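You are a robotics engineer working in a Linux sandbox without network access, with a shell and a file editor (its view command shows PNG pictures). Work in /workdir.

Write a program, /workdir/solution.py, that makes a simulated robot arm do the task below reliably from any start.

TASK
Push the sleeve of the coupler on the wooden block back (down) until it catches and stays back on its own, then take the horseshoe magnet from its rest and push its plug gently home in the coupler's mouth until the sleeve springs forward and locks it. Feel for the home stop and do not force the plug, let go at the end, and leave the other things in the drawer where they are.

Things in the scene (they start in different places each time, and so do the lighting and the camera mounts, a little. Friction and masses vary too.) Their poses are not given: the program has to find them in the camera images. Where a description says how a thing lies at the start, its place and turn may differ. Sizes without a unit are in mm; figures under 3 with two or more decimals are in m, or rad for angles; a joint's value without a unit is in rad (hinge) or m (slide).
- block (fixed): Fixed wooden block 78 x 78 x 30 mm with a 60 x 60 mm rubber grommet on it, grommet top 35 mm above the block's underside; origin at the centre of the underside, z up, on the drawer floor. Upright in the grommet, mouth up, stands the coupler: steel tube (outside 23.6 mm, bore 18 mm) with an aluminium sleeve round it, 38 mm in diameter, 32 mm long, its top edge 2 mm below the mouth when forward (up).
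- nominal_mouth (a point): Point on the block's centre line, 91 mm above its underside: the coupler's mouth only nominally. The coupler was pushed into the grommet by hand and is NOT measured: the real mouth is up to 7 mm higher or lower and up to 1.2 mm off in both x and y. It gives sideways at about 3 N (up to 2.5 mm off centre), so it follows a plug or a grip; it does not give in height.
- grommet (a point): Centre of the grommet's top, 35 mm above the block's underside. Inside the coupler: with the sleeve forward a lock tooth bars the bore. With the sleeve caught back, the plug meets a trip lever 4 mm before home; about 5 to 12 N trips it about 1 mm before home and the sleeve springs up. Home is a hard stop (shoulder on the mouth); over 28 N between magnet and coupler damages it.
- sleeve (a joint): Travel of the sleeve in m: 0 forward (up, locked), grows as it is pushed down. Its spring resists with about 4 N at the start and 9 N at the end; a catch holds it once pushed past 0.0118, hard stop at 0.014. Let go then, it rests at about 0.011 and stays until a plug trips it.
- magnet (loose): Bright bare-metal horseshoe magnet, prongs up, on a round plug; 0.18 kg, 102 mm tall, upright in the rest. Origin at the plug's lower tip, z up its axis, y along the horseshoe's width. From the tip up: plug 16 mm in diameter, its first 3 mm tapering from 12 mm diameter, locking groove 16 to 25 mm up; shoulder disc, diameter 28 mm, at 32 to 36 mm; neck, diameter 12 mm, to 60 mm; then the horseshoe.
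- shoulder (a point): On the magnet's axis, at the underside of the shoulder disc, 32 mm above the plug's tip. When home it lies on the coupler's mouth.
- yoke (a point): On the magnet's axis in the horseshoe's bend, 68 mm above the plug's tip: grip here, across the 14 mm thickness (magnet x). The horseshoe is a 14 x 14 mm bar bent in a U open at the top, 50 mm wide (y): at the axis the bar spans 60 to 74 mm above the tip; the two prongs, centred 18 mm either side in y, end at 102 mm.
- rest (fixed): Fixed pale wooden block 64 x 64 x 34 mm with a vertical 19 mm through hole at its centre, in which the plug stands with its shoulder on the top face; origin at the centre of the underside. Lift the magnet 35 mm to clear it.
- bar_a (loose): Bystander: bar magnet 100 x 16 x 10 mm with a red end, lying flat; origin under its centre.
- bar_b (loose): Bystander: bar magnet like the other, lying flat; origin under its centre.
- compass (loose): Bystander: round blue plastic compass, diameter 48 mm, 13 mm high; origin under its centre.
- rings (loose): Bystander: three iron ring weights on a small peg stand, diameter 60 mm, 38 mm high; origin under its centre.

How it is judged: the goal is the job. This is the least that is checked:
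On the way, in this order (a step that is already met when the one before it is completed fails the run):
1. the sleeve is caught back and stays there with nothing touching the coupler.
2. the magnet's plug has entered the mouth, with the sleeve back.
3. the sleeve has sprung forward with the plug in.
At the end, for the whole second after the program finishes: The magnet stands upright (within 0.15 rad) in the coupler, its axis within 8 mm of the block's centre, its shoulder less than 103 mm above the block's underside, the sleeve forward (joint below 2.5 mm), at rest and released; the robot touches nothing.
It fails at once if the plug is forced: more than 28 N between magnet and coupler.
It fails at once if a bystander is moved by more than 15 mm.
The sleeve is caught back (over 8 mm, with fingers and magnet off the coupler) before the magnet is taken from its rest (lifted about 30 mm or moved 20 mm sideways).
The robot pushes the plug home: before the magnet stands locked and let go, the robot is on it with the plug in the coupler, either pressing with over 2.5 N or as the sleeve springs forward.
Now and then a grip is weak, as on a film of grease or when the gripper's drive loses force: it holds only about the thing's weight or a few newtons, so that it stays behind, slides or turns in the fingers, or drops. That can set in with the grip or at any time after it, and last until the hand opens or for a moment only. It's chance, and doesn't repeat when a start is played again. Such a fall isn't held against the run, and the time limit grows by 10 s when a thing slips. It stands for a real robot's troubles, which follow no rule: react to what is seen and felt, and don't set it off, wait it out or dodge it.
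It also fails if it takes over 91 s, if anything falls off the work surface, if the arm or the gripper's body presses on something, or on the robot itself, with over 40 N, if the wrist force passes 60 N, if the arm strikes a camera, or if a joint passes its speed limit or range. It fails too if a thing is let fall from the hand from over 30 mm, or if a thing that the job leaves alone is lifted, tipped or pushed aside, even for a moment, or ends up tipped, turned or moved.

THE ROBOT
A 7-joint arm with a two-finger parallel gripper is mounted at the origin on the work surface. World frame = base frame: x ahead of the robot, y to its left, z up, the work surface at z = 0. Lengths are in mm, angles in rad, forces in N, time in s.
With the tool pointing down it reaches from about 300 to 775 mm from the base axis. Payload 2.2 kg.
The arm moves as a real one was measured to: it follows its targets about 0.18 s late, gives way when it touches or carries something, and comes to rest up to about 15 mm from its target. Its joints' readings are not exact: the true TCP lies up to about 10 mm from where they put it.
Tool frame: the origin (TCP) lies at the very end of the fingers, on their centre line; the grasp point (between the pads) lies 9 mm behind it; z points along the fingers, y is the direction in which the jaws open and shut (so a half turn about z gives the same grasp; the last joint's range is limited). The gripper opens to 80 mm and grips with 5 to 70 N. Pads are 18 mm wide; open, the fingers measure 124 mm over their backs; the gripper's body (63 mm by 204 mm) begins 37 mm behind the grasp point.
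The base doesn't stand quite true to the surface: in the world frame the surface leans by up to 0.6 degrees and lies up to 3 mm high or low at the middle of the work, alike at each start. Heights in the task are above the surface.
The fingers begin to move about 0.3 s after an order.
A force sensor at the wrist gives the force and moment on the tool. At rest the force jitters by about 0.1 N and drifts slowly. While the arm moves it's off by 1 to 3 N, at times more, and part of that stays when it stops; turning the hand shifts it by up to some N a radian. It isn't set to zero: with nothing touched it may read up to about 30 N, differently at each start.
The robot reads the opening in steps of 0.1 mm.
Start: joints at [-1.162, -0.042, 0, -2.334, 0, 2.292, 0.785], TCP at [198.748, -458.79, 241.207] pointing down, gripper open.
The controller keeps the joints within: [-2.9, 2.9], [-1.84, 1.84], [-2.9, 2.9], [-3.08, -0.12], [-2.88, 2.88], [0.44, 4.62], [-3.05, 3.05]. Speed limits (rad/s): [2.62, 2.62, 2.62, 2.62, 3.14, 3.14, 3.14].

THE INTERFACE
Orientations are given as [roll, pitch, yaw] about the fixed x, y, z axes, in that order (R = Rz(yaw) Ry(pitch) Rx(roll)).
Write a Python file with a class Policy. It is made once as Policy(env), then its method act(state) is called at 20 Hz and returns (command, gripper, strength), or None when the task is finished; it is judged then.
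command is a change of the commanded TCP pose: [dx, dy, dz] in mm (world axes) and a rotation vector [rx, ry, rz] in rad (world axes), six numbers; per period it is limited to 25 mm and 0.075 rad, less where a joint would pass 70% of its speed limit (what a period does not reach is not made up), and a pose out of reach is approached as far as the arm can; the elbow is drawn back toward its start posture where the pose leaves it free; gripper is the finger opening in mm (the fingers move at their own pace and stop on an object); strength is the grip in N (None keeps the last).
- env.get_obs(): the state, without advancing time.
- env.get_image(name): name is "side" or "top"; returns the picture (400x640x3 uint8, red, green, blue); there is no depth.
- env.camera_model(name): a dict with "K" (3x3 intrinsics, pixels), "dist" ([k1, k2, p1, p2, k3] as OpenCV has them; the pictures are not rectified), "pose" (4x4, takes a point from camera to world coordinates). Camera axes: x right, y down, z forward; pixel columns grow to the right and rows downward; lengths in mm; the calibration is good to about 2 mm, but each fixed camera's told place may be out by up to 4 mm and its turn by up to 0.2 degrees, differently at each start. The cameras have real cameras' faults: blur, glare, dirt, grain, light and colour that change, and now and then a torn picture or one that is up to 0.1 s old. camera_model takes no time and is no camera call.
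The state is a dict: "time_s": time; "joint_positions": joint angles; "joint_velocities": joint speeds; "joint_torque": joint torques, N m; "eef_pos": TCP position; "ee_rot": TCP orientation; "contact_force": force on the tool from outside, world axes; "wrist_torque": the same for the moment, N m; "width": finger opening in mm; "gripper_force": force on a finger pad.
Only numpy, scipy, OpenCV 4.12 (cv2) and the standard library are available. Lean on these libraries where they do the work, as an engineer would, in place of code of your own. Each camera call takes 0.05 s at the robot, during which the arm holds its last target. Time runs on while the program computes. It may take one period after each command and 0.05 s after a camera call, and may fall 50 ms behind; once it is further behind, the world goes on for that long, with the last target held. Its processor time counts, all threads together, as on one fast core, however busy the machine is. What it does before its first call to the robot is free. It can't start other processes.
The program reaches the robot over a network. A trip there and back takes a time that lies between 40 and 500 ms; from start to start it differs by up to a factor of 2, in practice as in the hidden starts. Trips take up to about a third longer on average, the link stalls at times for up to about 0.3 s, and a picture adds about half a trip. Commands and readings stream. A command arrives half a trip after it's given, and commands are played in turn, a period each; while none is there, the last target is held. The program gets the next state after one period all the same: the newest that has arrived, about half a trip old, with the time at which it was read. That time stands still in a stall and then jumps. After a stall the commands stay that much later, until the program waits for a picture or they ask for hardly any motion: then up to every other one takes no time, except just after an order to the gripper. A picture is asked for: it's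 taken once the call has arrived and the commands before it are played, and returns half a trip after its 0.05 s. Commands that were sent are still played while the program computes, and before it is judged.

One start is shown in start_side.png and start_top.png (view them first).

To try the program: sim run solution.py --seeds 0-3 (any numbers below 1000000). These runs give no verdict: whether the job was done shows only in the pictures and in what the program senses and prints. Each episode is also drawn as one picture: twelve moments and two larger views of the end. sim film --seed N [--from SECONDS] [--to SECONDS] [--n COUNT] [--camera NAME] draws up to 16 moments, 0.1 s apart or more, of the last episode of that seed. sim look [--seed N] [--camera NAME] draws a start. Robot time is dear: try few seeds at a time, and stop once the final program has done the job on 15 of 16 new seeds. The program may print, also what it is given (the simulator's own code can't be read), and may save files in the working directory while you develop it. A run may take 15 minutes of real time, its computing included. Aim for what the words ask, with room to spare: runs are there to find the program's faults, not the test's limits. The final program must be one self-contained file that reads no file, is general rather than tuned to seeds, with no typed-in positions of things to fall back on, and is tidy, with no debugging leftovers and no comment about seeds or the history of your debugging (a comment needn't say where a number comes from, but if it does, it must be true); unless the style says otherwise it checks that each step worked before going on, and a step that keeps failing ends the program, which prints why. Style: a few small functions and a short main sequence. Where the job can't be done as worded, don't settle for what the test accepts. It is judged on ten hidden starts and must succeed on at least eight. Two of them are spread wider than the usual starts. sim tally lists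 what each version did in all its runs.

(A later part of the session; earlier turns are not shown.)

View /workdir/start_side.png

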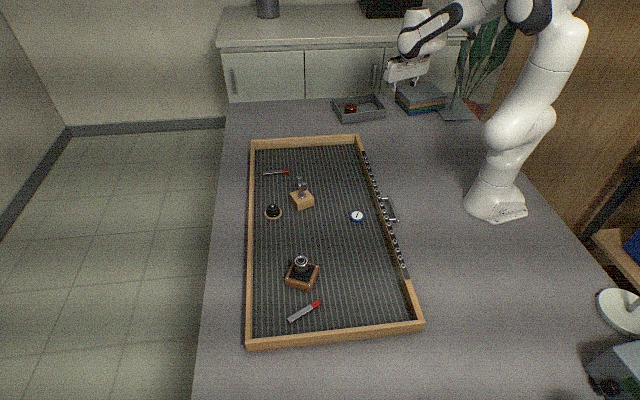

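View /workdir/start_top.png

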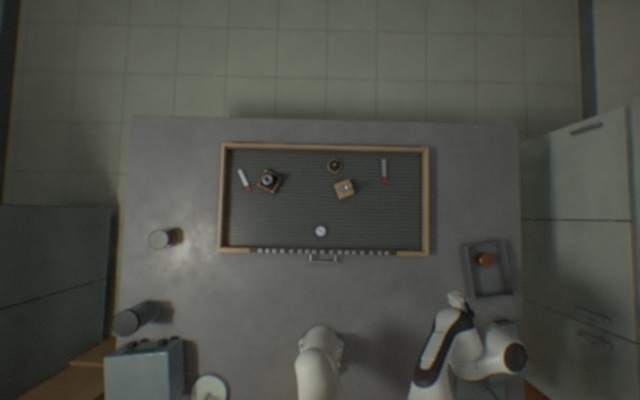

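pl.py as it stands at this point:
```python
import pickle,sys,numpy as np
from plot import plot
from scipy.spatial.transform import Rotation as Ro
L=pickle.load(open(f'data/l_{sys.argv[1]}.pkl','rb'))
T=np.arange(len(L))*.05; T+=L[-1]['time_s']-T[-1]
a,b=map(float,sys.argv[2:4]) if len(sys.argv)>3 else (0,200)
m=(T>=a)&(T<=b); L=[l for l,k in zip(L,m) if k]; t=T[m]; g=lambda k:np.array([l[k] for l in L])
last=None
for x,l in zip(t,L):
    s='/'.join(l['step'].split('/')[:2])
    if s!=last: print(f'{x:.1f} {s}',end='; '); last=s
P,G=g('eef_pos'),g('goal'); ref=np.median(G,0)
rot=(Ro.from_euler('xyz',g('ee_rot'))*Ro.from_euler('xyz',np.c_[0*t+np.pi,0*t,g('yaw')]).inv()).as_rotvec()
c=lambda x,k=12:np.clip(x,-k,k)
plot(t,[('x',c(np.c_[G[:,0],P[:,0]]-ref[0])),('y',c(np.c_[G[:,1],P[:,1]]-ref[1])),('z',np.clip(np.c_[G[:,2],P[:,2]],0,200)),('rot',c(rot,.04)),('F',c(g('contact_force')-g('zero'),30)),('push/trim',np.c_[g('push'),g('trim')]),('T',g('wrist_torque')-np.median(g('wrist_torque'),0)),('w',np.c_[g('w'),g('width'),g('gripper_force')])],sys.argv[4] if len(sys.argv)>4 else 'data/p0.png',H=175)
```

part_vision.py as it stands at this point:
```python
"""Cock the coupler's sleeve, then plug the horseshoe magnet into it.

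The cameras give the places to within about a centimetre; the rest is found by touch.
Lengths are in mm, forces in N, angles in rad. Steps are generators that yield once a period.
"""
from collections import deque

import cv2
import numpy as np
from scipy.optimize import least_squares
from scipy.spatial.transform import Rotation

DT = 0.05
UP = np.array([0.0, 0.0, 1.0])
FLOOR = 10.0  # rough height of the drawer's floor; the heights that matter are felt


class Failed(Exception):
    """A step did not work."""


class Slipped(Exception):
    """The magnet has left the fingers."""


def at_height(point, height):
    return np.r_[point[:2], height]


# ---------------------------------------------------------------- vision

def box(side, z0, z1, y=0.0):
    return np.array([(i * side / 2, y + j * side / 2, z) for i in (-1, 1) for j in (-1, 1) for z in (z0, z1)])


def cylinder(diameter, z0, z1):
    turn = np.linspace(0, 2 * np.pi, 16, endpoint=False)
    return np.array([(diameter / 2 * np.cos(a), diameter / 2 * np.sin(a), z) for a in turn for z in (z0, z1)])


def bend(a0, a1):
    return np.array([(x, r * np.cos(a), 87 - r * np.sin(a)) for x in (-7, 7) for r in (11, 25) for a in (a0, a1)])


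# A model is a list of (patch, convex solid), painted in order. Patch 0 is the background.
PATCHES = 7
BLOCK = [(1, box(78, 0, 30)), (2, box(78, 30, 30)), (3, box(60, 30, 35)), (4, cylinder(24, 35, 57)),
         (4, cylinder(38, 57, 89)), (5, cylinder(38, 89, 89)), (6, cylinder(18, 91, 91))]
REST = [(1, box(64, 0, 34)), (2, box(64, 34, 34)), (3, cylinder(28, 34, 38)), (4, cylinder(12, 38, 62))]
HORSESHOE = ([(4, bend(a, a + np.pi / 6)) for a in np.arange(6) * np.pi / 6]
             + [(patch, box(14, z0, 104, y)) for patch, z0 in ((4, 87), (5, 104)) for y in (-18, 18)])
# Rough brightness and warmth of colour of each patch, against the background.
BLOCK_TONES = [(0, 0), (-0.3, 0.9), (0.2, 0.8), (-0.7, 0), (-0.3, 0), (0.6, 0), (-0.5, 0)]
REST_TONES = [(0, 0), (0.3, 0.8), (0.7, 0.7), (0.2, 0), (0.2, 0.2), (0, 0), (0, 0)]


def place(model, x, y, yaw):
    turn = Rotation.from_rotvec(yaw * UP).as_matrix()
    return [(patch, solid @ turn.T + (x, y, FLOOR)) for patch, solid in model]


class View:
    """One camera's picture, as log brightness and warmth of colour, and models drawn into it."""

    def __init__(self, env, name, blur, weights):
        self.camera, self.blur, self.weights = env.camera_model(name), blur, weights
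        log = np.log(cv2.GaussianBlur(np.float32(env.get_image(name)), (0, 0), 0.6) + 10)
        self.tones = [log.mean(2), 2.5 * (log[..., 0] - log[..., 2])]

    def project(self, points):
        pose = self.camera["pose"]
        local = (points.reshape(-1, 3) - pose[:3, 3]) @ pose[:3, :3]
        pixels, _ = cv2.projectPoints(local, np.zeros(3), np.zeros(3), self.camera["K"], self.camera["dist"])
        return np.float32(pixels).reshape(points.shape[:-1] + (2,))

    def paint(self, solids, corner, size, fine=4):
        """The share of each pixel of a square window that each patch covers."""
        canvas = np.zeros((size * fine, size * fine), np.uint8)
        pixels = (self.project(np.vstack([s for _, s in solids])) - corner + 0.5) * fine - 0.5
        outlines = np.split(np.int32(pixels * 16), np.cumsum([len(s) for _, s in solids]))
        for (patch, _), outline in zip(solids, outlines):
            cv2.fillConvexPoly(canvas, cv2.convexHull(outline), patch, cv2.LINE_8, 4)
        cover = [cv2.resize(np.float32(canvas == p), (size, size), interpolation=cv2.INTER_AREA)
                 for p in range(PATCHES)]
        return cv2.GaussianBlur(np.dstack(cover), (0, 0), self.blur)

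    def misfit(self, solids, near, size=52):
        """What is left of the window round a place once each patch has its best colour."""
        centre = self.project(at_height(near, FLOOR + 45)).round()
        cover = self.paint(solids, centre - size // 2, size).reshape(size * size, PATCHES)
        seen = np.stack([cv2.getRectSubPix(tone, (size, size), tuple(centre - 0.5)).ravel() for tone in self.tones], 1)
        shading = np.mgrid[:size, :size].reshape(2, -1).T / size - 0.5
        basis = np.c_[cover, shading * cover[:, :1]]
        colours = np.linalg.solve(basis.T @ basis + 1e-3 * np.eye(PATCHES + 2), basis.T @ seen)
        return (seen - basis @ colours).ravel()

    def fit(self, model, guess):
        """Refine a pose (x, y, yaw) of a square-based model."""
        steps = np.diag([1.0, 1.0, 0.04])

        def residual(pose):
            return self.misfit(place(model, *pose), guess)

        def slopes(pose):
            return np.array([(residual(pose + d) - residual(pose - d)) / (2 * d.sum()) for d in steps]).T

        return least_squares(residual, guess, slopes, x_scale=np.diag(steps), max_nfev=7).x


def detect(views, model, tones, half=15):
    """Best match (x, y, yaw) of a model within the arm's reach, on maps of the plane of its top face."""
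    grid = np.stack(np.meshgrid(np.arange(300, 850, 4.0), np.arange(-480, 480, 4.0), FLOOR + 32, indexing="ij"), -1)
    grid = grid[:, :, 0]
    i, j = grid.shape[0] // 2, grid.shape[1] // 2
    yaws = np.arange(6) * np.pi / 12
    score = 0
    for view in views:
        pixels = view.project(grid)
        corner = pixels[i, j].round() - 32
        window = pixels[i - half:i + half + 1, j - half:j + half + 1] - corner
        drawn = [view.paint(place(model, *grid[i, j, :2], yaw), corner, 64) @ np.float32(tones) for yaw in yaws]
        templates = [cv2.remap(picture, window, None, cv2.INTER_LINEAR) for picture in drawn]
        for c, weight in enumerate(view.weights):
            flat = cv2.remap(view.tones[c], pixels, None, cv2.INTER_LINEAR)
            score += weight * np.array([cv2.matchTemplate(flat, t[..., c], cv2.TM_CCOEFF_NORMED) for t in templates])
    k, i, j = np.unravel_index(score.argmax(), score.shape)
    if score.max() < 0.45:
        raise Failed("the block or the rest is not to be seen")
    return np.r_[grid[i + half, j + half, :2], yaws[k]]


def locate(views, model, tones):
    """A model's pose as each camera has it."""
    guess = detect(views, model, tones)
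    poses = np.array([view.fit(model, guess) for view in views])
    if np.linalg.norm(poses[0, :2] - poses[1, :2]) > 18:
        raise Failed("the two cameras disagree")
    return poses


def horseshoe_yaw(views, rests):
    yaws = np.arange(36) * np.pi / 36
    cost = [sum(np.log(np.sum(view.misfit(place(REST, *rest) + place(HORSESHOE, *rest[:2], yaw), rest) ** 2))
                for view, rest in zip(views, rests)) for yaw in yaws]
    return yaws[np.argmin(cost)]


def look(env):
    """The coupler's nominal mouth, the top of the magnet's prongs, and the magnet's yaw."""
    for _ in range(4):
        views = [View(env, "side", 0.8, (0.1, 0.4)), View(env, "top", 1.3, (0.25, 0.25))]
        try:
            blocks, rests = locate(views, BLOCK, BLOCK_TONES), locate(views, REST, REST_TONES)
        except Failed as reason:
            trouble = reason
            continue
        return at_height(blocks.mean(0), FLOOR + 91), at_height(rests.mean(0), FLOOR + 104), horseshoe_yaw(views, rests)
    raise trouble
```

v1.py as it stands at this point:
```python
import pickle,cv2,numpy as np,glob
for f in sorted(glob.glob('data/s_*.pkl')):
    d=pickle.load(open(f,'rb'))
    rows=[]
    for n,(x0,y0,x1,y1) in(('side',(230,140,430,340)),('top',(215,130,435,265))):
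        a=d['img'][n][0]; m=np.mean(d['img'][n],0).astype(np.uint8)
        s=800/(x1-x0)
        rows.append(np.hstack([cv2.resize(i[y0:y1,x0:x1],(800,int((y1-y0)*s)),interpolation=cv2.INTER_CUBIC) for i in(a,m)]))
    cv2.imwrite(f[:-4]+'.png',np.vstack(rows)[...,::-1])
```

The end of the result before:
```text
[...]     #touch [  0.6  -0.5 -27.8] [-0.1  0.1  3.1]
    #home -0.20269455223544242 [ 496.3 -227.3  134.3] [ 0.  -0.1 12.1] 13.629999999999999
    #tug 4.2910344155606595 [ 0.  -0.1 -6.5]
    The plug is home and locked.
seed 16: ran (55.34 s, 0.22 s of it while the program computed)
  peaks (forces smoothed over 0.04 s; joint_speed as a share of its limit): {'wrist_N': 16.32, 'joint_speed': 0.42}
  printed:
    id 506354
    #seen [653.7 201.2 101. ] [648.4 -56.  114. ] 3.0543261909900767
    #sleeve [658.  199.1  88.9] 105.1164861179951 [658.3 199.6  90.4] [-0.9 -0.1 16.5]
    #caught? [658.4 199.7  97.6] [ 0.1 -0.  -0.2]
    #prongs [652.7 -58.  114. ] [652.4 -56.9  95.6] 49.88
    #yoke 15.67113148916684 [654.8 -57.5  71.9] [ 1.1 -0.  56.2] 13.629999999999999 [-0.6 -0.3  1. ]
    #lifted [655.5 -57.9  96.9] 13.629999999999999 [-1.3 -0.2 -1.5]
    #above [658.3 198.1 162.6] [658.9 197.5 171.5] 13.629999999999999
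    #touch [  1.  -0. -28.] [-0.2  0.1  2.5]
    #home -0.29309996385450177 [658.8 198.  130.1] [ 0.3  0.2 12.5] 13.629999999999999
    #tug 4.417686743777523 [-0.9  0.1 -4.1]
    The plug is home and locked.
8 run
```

```bash
cd /workdir; python3 pl.py 504479 22.5 37; echo; python3 pl.py 504479 5 23 data/p1.png; sim film --seed 9 --from 26 --to 40 --n 12
```

View /workdir/data/p0.png

View /workdir/data/p1.png

```text
22.5 bring_magnet/take_magnet; 34.5 bring_magnet/enter_mouth; 
5.0 cock_sleeve/centre_on_sleeve; 13.3 cock_sleeve/push_sleeve; 20.3 cock_sleeve/move; 21.0 bring_magnet/take_magnet; picture: /workdir/pics/part_0_9.png
```

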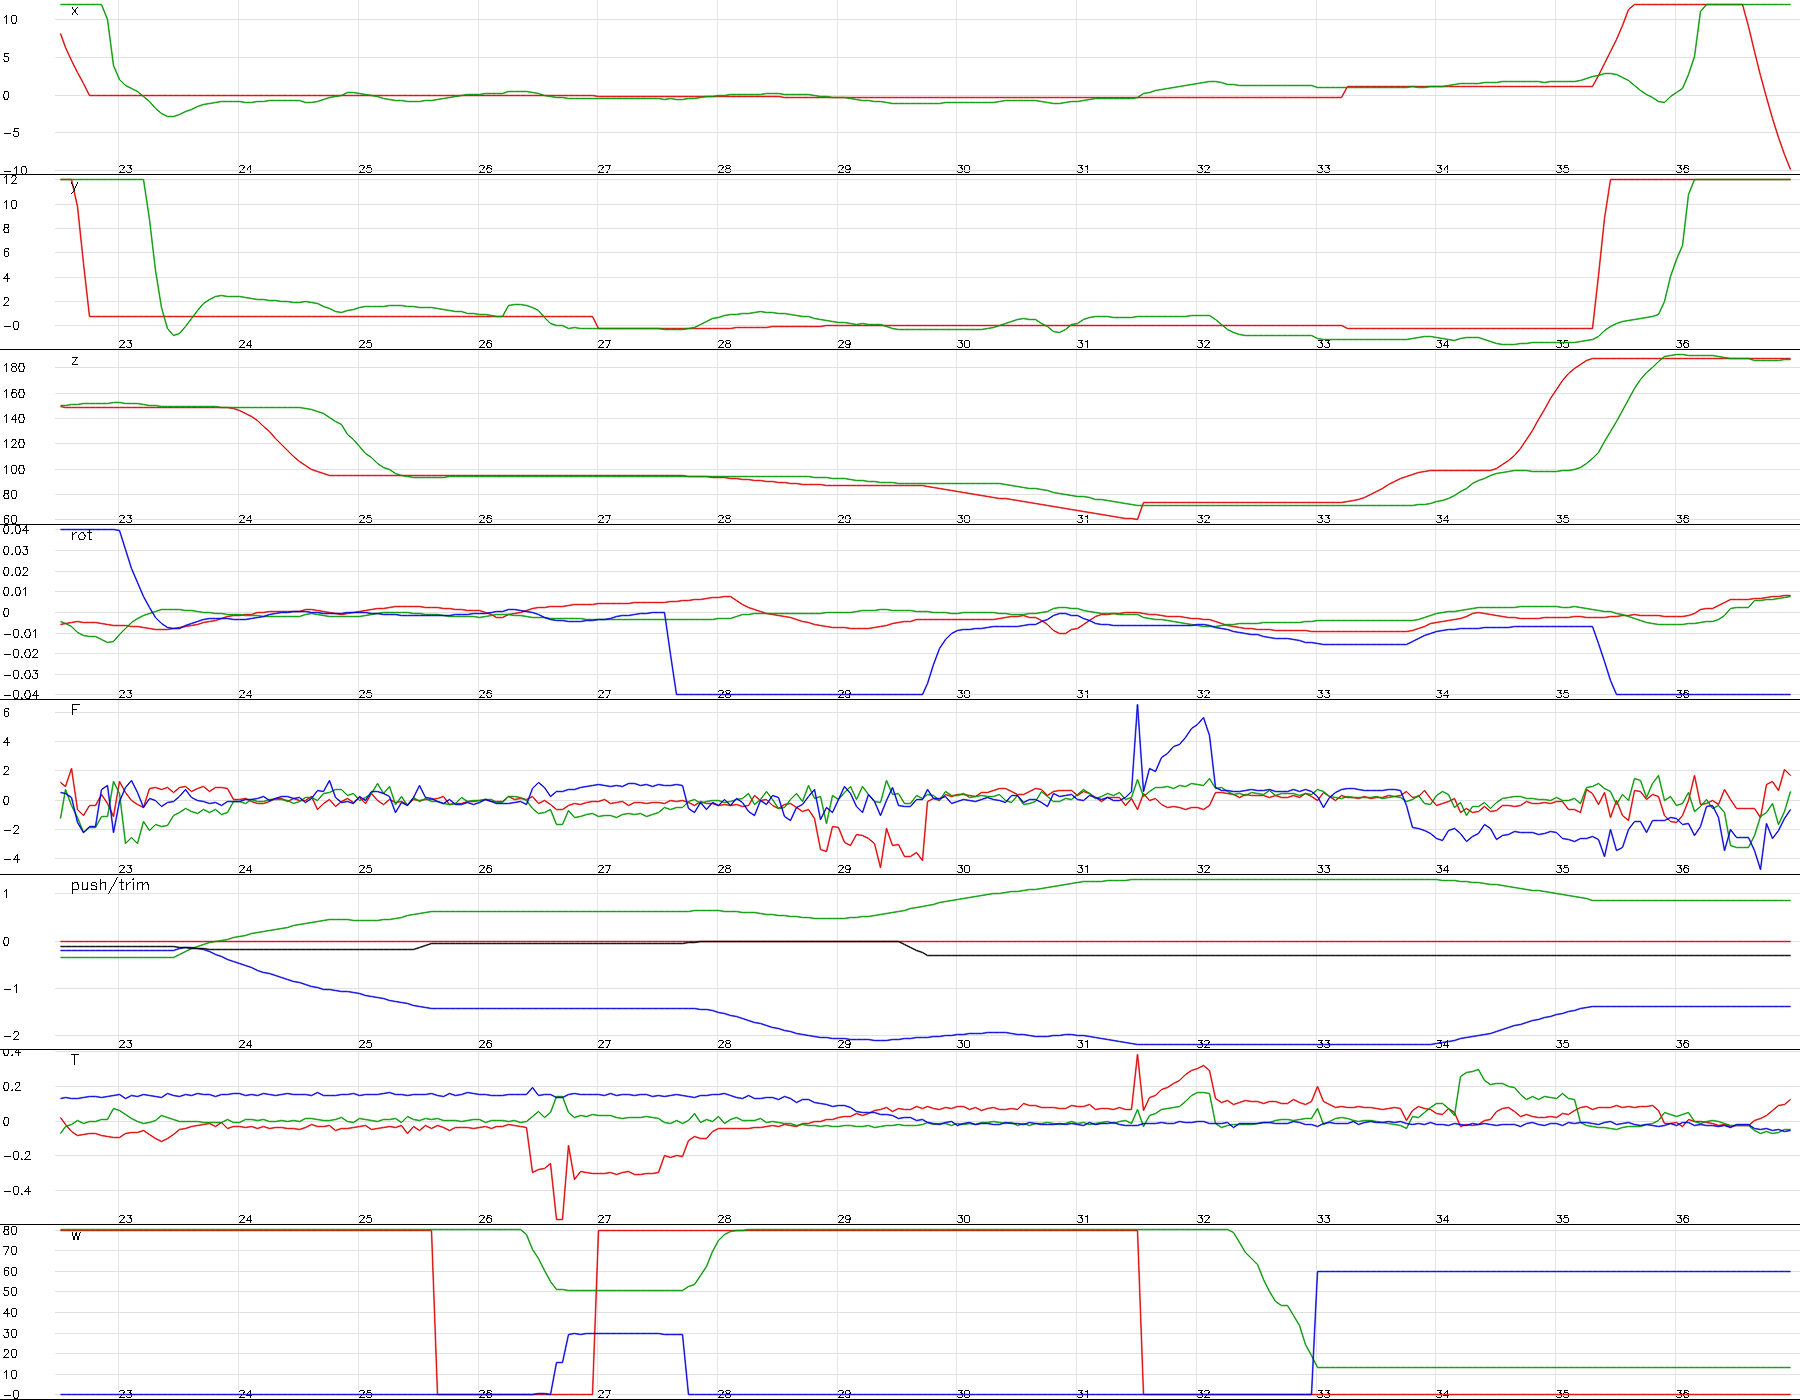

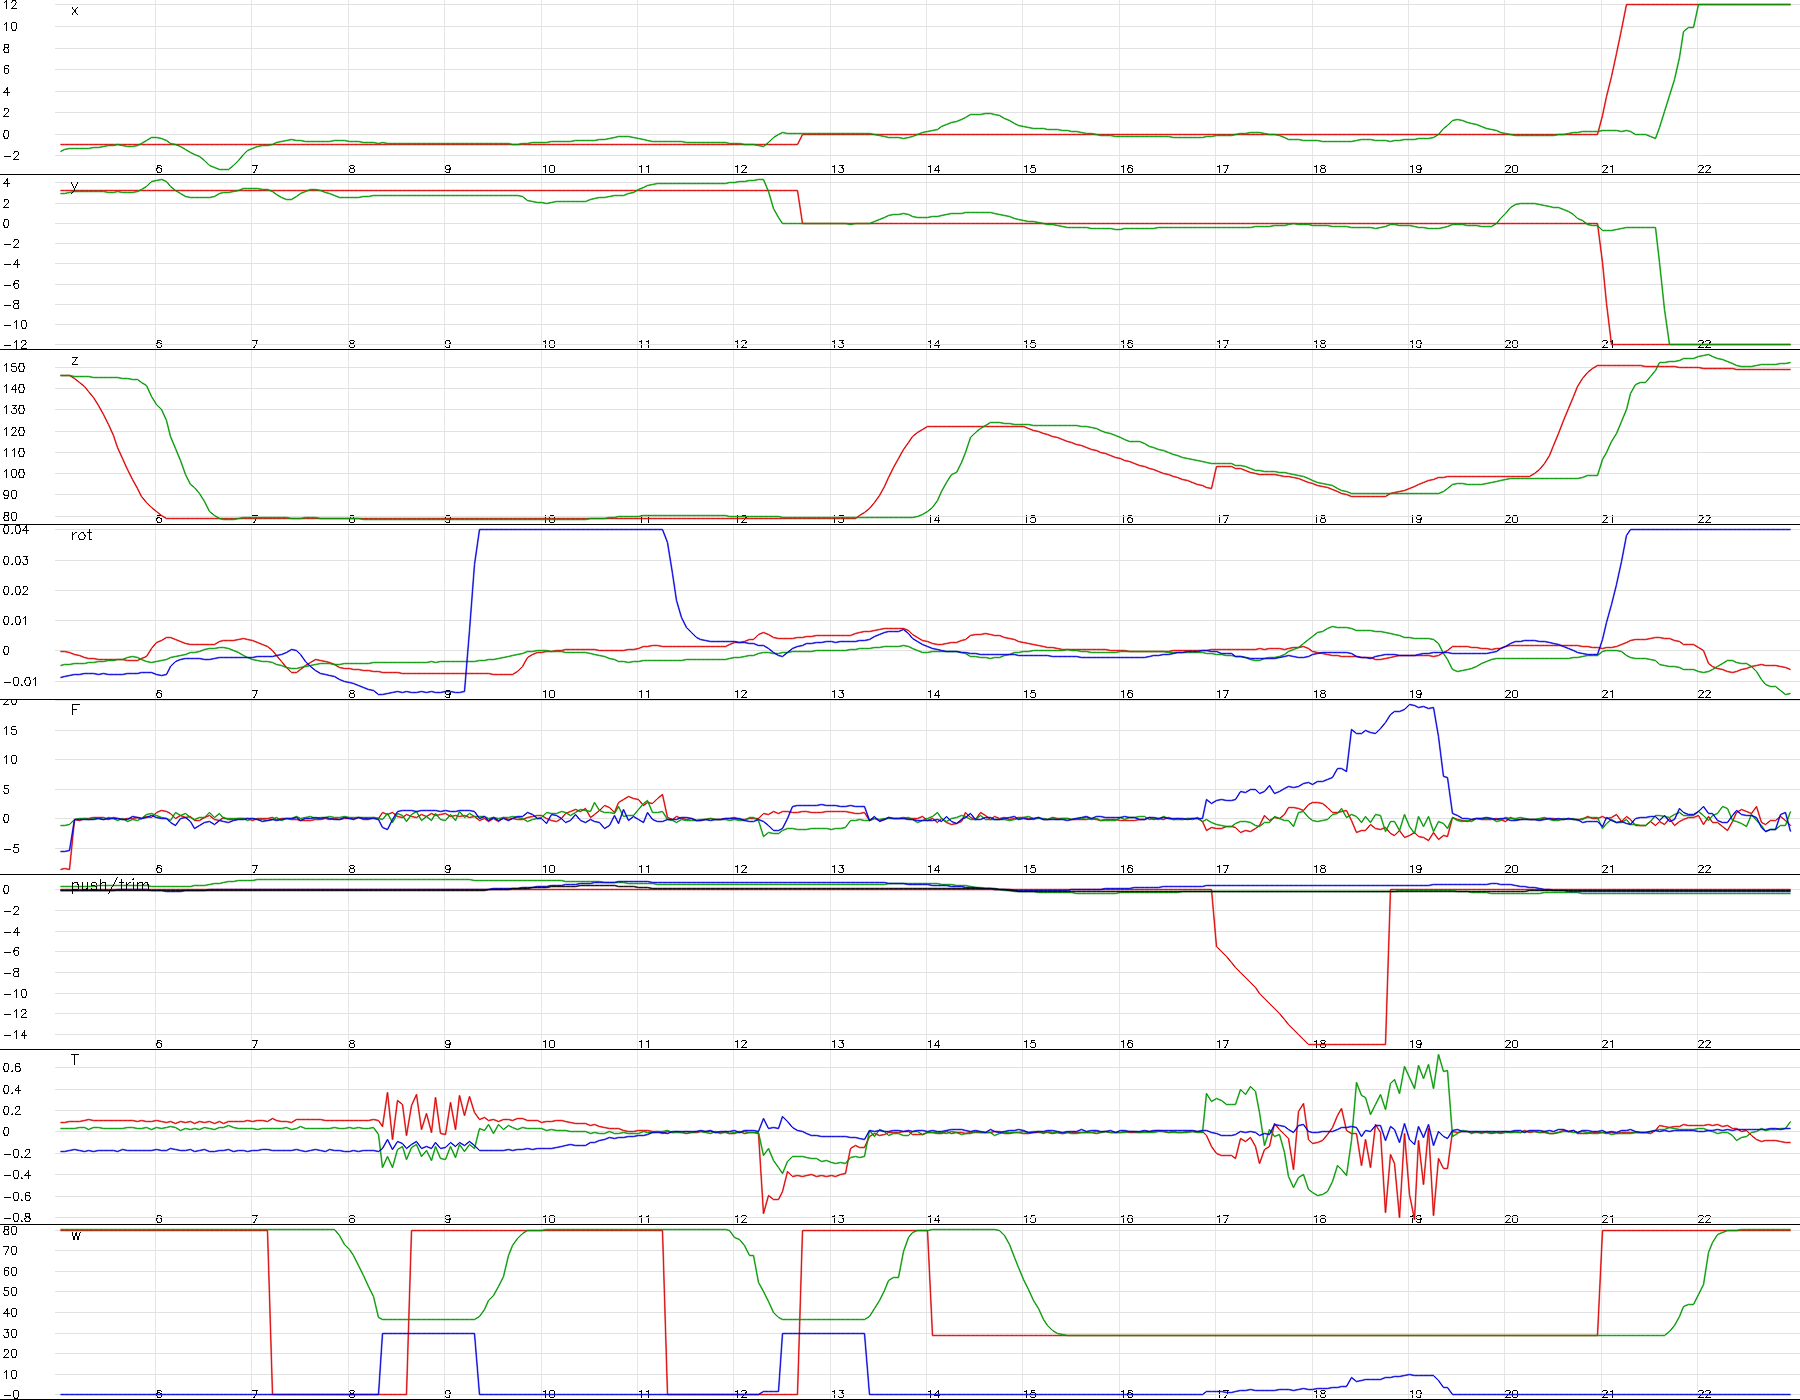

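```bash
cd /workdir; cat > p5.py <<'E'
import pickle,glob,numpy as np,os
np.set_printoptions(precision=2,suppress=True,linewidth=200)
for f in sorted(glob.glob('data/l_*.pkl'),key=os.path.getmtime)[2:]:
    L=pickle.load(open(f,'rb'))
    I=[i for i in range(1,len(L)) if L[i]['w']==0 and L[i-1]['w']>0 and 'take_magnet' in L[i]['step'] and 'yoke' not in L[i]['step']]
    for i in I:
        y=L[i]['yaw']; px=np.array([np.cos(y),np.sin(y),0]); j=np.array([np.sin(y),-np.cos(y),0])
        k=next(k for k in range(i,i+60) if L[k]['width']<L[i]['width']-.5)
        T0=np.mean([l['wrist_torque'] for l in L[k-4:k]],0);F0=np.mean([l['contact_force'] for l in L[k-4:k]],0)
        S=L[k-1:k+11]
        print(f[7:13],'w',np.array([l['width'] for l in S]).round(1)); print('       T',np.array([(l['wrist_torque']-T0)@px for l in S])); print('       F',np.array([(l['contact_force']-F0)@j for l in S]).round(1),' dp',round((S[-1]['eef_pos']-S[0]['eef_pos'])@j,1))
E
python3 p5.py
```

```text
505036 w [80.  78.9 63.5 60.2 55.2 50.3 50.  50.  50.  50.  50.  50. ]
       T [-0.    0.01 -0.    0.   -0.   -0.37 -0.18 -0.02 -0.03 -0.05 -0.03 -0.  ]
       F [-0.1  0.1  0.2  0.1 -0.   1.3  0.9 -0.1  0.   0.2  0.  -0. ]  dp 0.0
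534066 w [80.  76.6 72.4 67.6 64.2 59.3 54.4 50.  49.9 49.9 49.9 49.9]
       T [ 0.   -0.01  0.01  0.   -0.01  0.   -0.    0.05  0.1   0.07  0.04  0.07]
       F [-0.1 -0.  -0.  -0.1 -0.   0.2  0.1 -0.  -0.3 -0.1 -0.1 -0.2]  dp 0.0
497671 w [80.  77.9 73.8 69.2 64.2 64.2 59.3 54.4 49.9 49.9 49.9 49.9]
       T [ 0.   -0.01  0.    0.01 -0.01 -0.01  0.01  0.25  0.04 -0.06  0.06  0.04]
       F [-0.1  0.2  0.1  0.1  0.1  0.1 -0.  -0.5 -0.1  0.2 -0.1 -0.2]  dp -0.3
506311 w [80.  78.9 75.3 75.3 75.3 61.8 56.8 51.9 50.2 50.2 50.2 50.2]
       T [ 0.02  0.02  0.01  0.01  0.01  0.01 -0.02 -0.18  0.12 -0.12 -0.08 -0.09]
       F [-0.  -0.  -0.3 -0.3 -0.3 -0.2 -0.5  0.5 -0.3  0.4  0.4  0.4]  dp 0.6
519353 w [80.  76.  71.5 66.7 61.  56.  51.  49.9 49.9 49.9 49.9 49.9]
       T [ 0.   -0.   -0.   -0.01 -0.   -0.05 -0.2   0.11 -0.04 -0.06 -0.04 -0.04]
       F [ 0.1  0.  -0.  -0.1  0.1  0.5  1.  -0.3  0.2  0.1  0.1  0.1]  dp 0.5
495208 w [80.  77.9 74.5 69.9 66.7 61.8 61.  50.2 49.9 49.9 49.9 49.9]
       T [ 0.01  0.01  0.01 -0.   -0.01 -0.01  0.   -0.05 -0.01 -0.   -0.07 -0.07]
       F [ 0.2  0.2  0.  -0.   0.1  0.1  0.1  0.6  0.3  0.3  0.6  0.5]  dp 0.5
525883 w [80.  78.9 75.3 70.8 63.5 58.4 54.4 50.  50.  50.  50.  50. ]
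       T [-0.01 -0.01 -0.01 -0.   -0.   -0.   -0.   -0.08 -0.04 -0.03 -0.04 -0.01]
       F [-0.  -0.  -0.1  0.  -0.   0.   0.   0.4  0.1 -0.   0.  -0.1]  dp 0.0
503408 w [80.  77.9 73.8 68.3 63.5 58.4 50.2 49.9 49.9 49.9 49.9 49.9]
       T [ 0.    0.01  0.01  0.01  0.02  0.01 -0.34  0.05 -0.03  0.02  0.01  0.01]
       F [ 0.1  0.   0.2  0.2  0.2  0.1  0.9 -0.2  0.3 -0.   0.   0. ]  dp 0.4
514958 w [80.  66.  61.8 60.2 55.2 50.3 50.  50.  50.  50.  50.  50. ]
       T [-0.   -0.   -0.01 -0.07 -0.14 -0.32  0.05 -0.13 -0.11 -0.13 -0.13 -0.14]
       F [0.1 0.2 0.2 0.8 0.7 0.9 0.1 0.3 0.4 0.6 0.5 0.5]  dp 0.5
532087 w [80.  79.3 76.  73.1 68.3 63.5 60.2 55.2 50.2 49.7 49.7 49.7]
       T [ 0.   -0.   -0.   -0.   -0.01  0.   -0.01  0.01  0.44 -0.03 -0.03 -0.03]
       F [-0.1 -0.1 -0.2 -0.2 -0.2 -0.1 -0.2 -0.1 -1.6 -0.1  0.  -0.1]  dp 0.3
504479 w [80.  77.9 70.8 66.  60.2 55.2 51.  51.  50.8 50.8 50.8 50.8]
       T [ 0.   -0.01 -0.27 -0.25 -0.25 -0.22 -0.56 -0.56 -0.12 -0.31 -0.26 -0.27]
       F [-0.1  0.2  0.7  1.1  1.   0.8  1.9  1.9  0.9  1.3  1.3  1.2]  dp 2.1
526856 w [80.  78.9 75.3 69.9 65.1 60.2 55.2 50.2 49.9 49.9 49.9 49.9]
       T [ 0.01 -0.   -0.01 -0.   -0.   -0.01 -0.1  -0.18  0.05 -0.06 -0.07 -0.07]
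       F [-0.2  0.1 -0.1 -0.1 -0.2 -0.   0.5  0.5 -0.2  0.1  0.2  0.3]  dp 0.2
530461 w [80.  78.9 75.3 69.9 65.1 60.2 55.2 50.  50.  50.  50.  50. ]
       T [-0.01 -0.    0.   -0.01 -0.   -0.01 -0.13  0.11 -0.11 -0.08 -0.09 -0.1 ]
       F [-0.1 -0.1  0.2  0.3  0.2  0.2  0.7 -0.1  0.6  0.4  0.6  0.5]  dp 0.4
501700 w [80.  78.4 67.6 62.6 56.  51.  50.3 50.3 50.3 50.3 50.3 50.3]
       T [ 0.01 -0.01  0.   -0.    0.   -0.12 -0.01  0.04  0.01  0.04  0.04  0.03]
       F [-0.1  0.2  0.2  0.3  0.   0.3  0.1  0.1  0.1  0.2  0.1 -0.1]  dp 0.1
506354 w [80.  78.9 74.5 69.9 65.1 56.  51.  49.9 49.9 49.9 49.9 49.9]
       T [ 0.01  0.02  0.01  0.01  0.01  0.   -0.06  0.07 -0.01 -0.   -0.   -0.  ]
       F [-0.1  0.2  0.  -0.   0.  -0.1  0.2 -0.3  0.2  0.2  0.   0.2]  dp -0.0
```

```bash
cd /workdir; cat > v5.py <<'E'
import pickle,glob,time,sys,re
src=open('part_vision.py').read().replace("    k, i, j = np.unravel_index(score.argmax(), score.shape)\n","    k, i, j = np.unravel_index(score.argmax(), score.shape); s2=score.max(0).copy(); s2[max(i-12,0):i+13,max(j-12,0):j+13]=0; a,b=np.unravel_index(s2.argmax(),s2.shape); LOG.append((score.max(),s2.max(),grid[a+half,b+half,:2]))\n")
LOG=[]; exec(src)
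cv2.setNumThreads(1)
np.set_printoptions(precision=0,suppress=True,linewidth=170)
rng=np.random.default_rng(0)
class Env:
    def camera_model(s,n): return d['cam'][n]
    def get_image(s,n):
        im=d['img'][n][0].astype(np.float32)
        if s.k==1: im=cv2.GaussianBlur(im,(0,0),1.2)*.6+rng.normal(0,4,im.shape)
        if s.k==2: im=im*.45+110+rng.normal(0,3,im.shape)
        return np.uint8(np.clip(im,0,255))
for f in sorted(glob.glob('data/s_*.pkl')):
    d=pickle.load(open(f,'rb')); e=Env(); o=[]
    for e.k in (0,1,2):
        LOG.clear()
        try: a,b,c=look(e)
        except Failed as x: o+=['FAIL',str(x),'%.2f/%.2f'%LOG[0][:2]]; continue
        if e.k==0: A,B,C=a,b,c; o+=['false peak to rest',round(np.linalg.norm(LOG[0][2]-b[:2])),LOG[0][2]]
        o+=['| %.2f/%.2f %.2f/%.2f'%(*LOG[0][:2],*LOG[1][:2]),'%.1f %.1f %d'%(np.linalg.norm(a-A),np.linalg.norm(b-B),(np.degrees(c-C)+90.1)%180-90)]
    print(f[7:-4],*o)
E
OMP_NUM_THREADS=1 OPENBLAS_NUM_THREADS=1 python3 v5.py
```

```text
495208 false peak to rest 458 [772. 388.] | 0.66/0.43 0.82/0.45 0.0 0.0 0 | 0.64/0.40 0.82/0.44 0.3 0.5 -4 | 0.64/0.45 0.85/0.45 0.8 1.0 0
495541 false peak to rest 636 [776. 388.] | 0.68/0.38 0.85/0.45 0.0 0.0 0 | 0.63/0.38 0.84/0.42 0.1 0.4 -4 | 0.66/0.38 0.86/0.40 0.5 0.6 0
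497671 false peak to rest 386 [776. 384.] | 0.68/0.40 0.81/0.36 0.0 0.0 0 | 0.64/0.39 0.80/0.36 0.6 0.3 5 | 0.66/0.37 0.82/0.42 0.5 0.7 0
501700 false peak to rest 247 [720. -52.] | 0.66/0.45 0.81/0.41 0.0 0.0 0 | 0.63/0.43 0.80/0.38 1.4 0.9 5 | 0.65/0.41 0.82/0.39 0.5 1.3 5
503408 false peak to rest 293 [780. 384.] | 0.56/0.40 0.82/0.35 0.0 0.0 0 | 0.52/0.39 0.82/0.37 0.4 0.4 0 | 0.54/0.39 0.80/0.35 0.5 0.1 0
504479 false peak to rest 340 [728.  12.] | 0.68/0.39 0.89/0.45 0.0 0.0 0 | 0.65/0.40 0.87/0.46 0.3 0.8 -4 | 0.66/0.40 0.90/0.44 0.8 0.6 5
505036 false peak to rest 233 [784. 388.] | 0.75/0.46 0.84/0.52 0.0 0.0 0 | 0.70/0.45 0.84/0.51 0.5 1.0 0 | 0.74/0.47 0.86/0.49 1.1 1.9 0
506311 false peak to rest 145 [708.  -8.] | 0.64/0.43 0.87/0.44 0.0 0.0 0 | 0.62/0.41 0.87/0.45 2.0 0.6 10 | 0.64/0.44 0.89/0.43 0.3 0.8 0
506354 false peak to rest 458 [776. 384.] | 0.65/0.43 0.79/0.33 0.0 0.0 0 | 0.61/0.42 0.78/0.33 0.6 1.3 5 | 0.61/0.41 0.80/0.37 0.6 0.7 0
511553 false peak to rest 448 [ 628. -276.] | 0.69/0.44 0.88/0.43 0.0 0.0 0 | 0.66/0.41 0.86/0.43 0.4 0.5 0 | 0.71/0.43 0.84/0.42 1.3 0.6 0
514958 false peak to rest 632 [776. 384.] | 0.72/0.42 0.76/0.35 0.0 0.0 0 | 0.67/0.42 0.75/0.36 0.2 0.4 -4 | 0.70/0.40 0.77/0.36 1.9 2.6 0
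519353 false peak to rest 681 [776. 384.] | 0.73/0.46 0.82/0.47 0.0 0.0 0 | 0.68/0.45 0.86/0.46 1.3 1.3 0 | 0.72/0.49 0.91/0.43 1.0 1.9 -4
525883 false peak to rest 269 [416. 380.] | 0.75/0.42 0.85/0.42 0.0 0.0 0 | 0.65/0.40 0.83/0.35 0.6 1.2 5 | 0.64/0.39 0.83/0.36 0.6 0.8 0
526856 false peak to rest 516 [776. 388.] | 0.62/0.45 0.78/0.38 0.0 0.0 0 | 0.56/0.43 0.77/0.39 0.6 1.1 0 | 0.57/0.42 0.78/0.37 0.2 0.6 0
530461 false peak to rest 530 [780. 388.] | 0.59/0.43 0.87/0.37 0.0 0.0 0 | 0.52/0.41 0.86/0.39 0.6 0.7 0 | 0.56/0.41 0.86/0.39 0.3 0.6 5
532087 false peak to rest 275 [776. 388.] | 0.71/0.45 0.85/0.43 0.0 0.0 0 | 0.67/0.43 0.84/0.44 1.1 2.0 -4 | 0.67/0.44 0.86/0.42 0.7 1.4 0
534066 false peak to rest 259 [776. 388.] | 0.74/0.44 0.83/0.38 0.0 0.0 0 | 0.70/0.43 0.83/0.33 1.1 0.7 0 | 0.69/0.41 0.84/0.44 0.4 1.1 0
```

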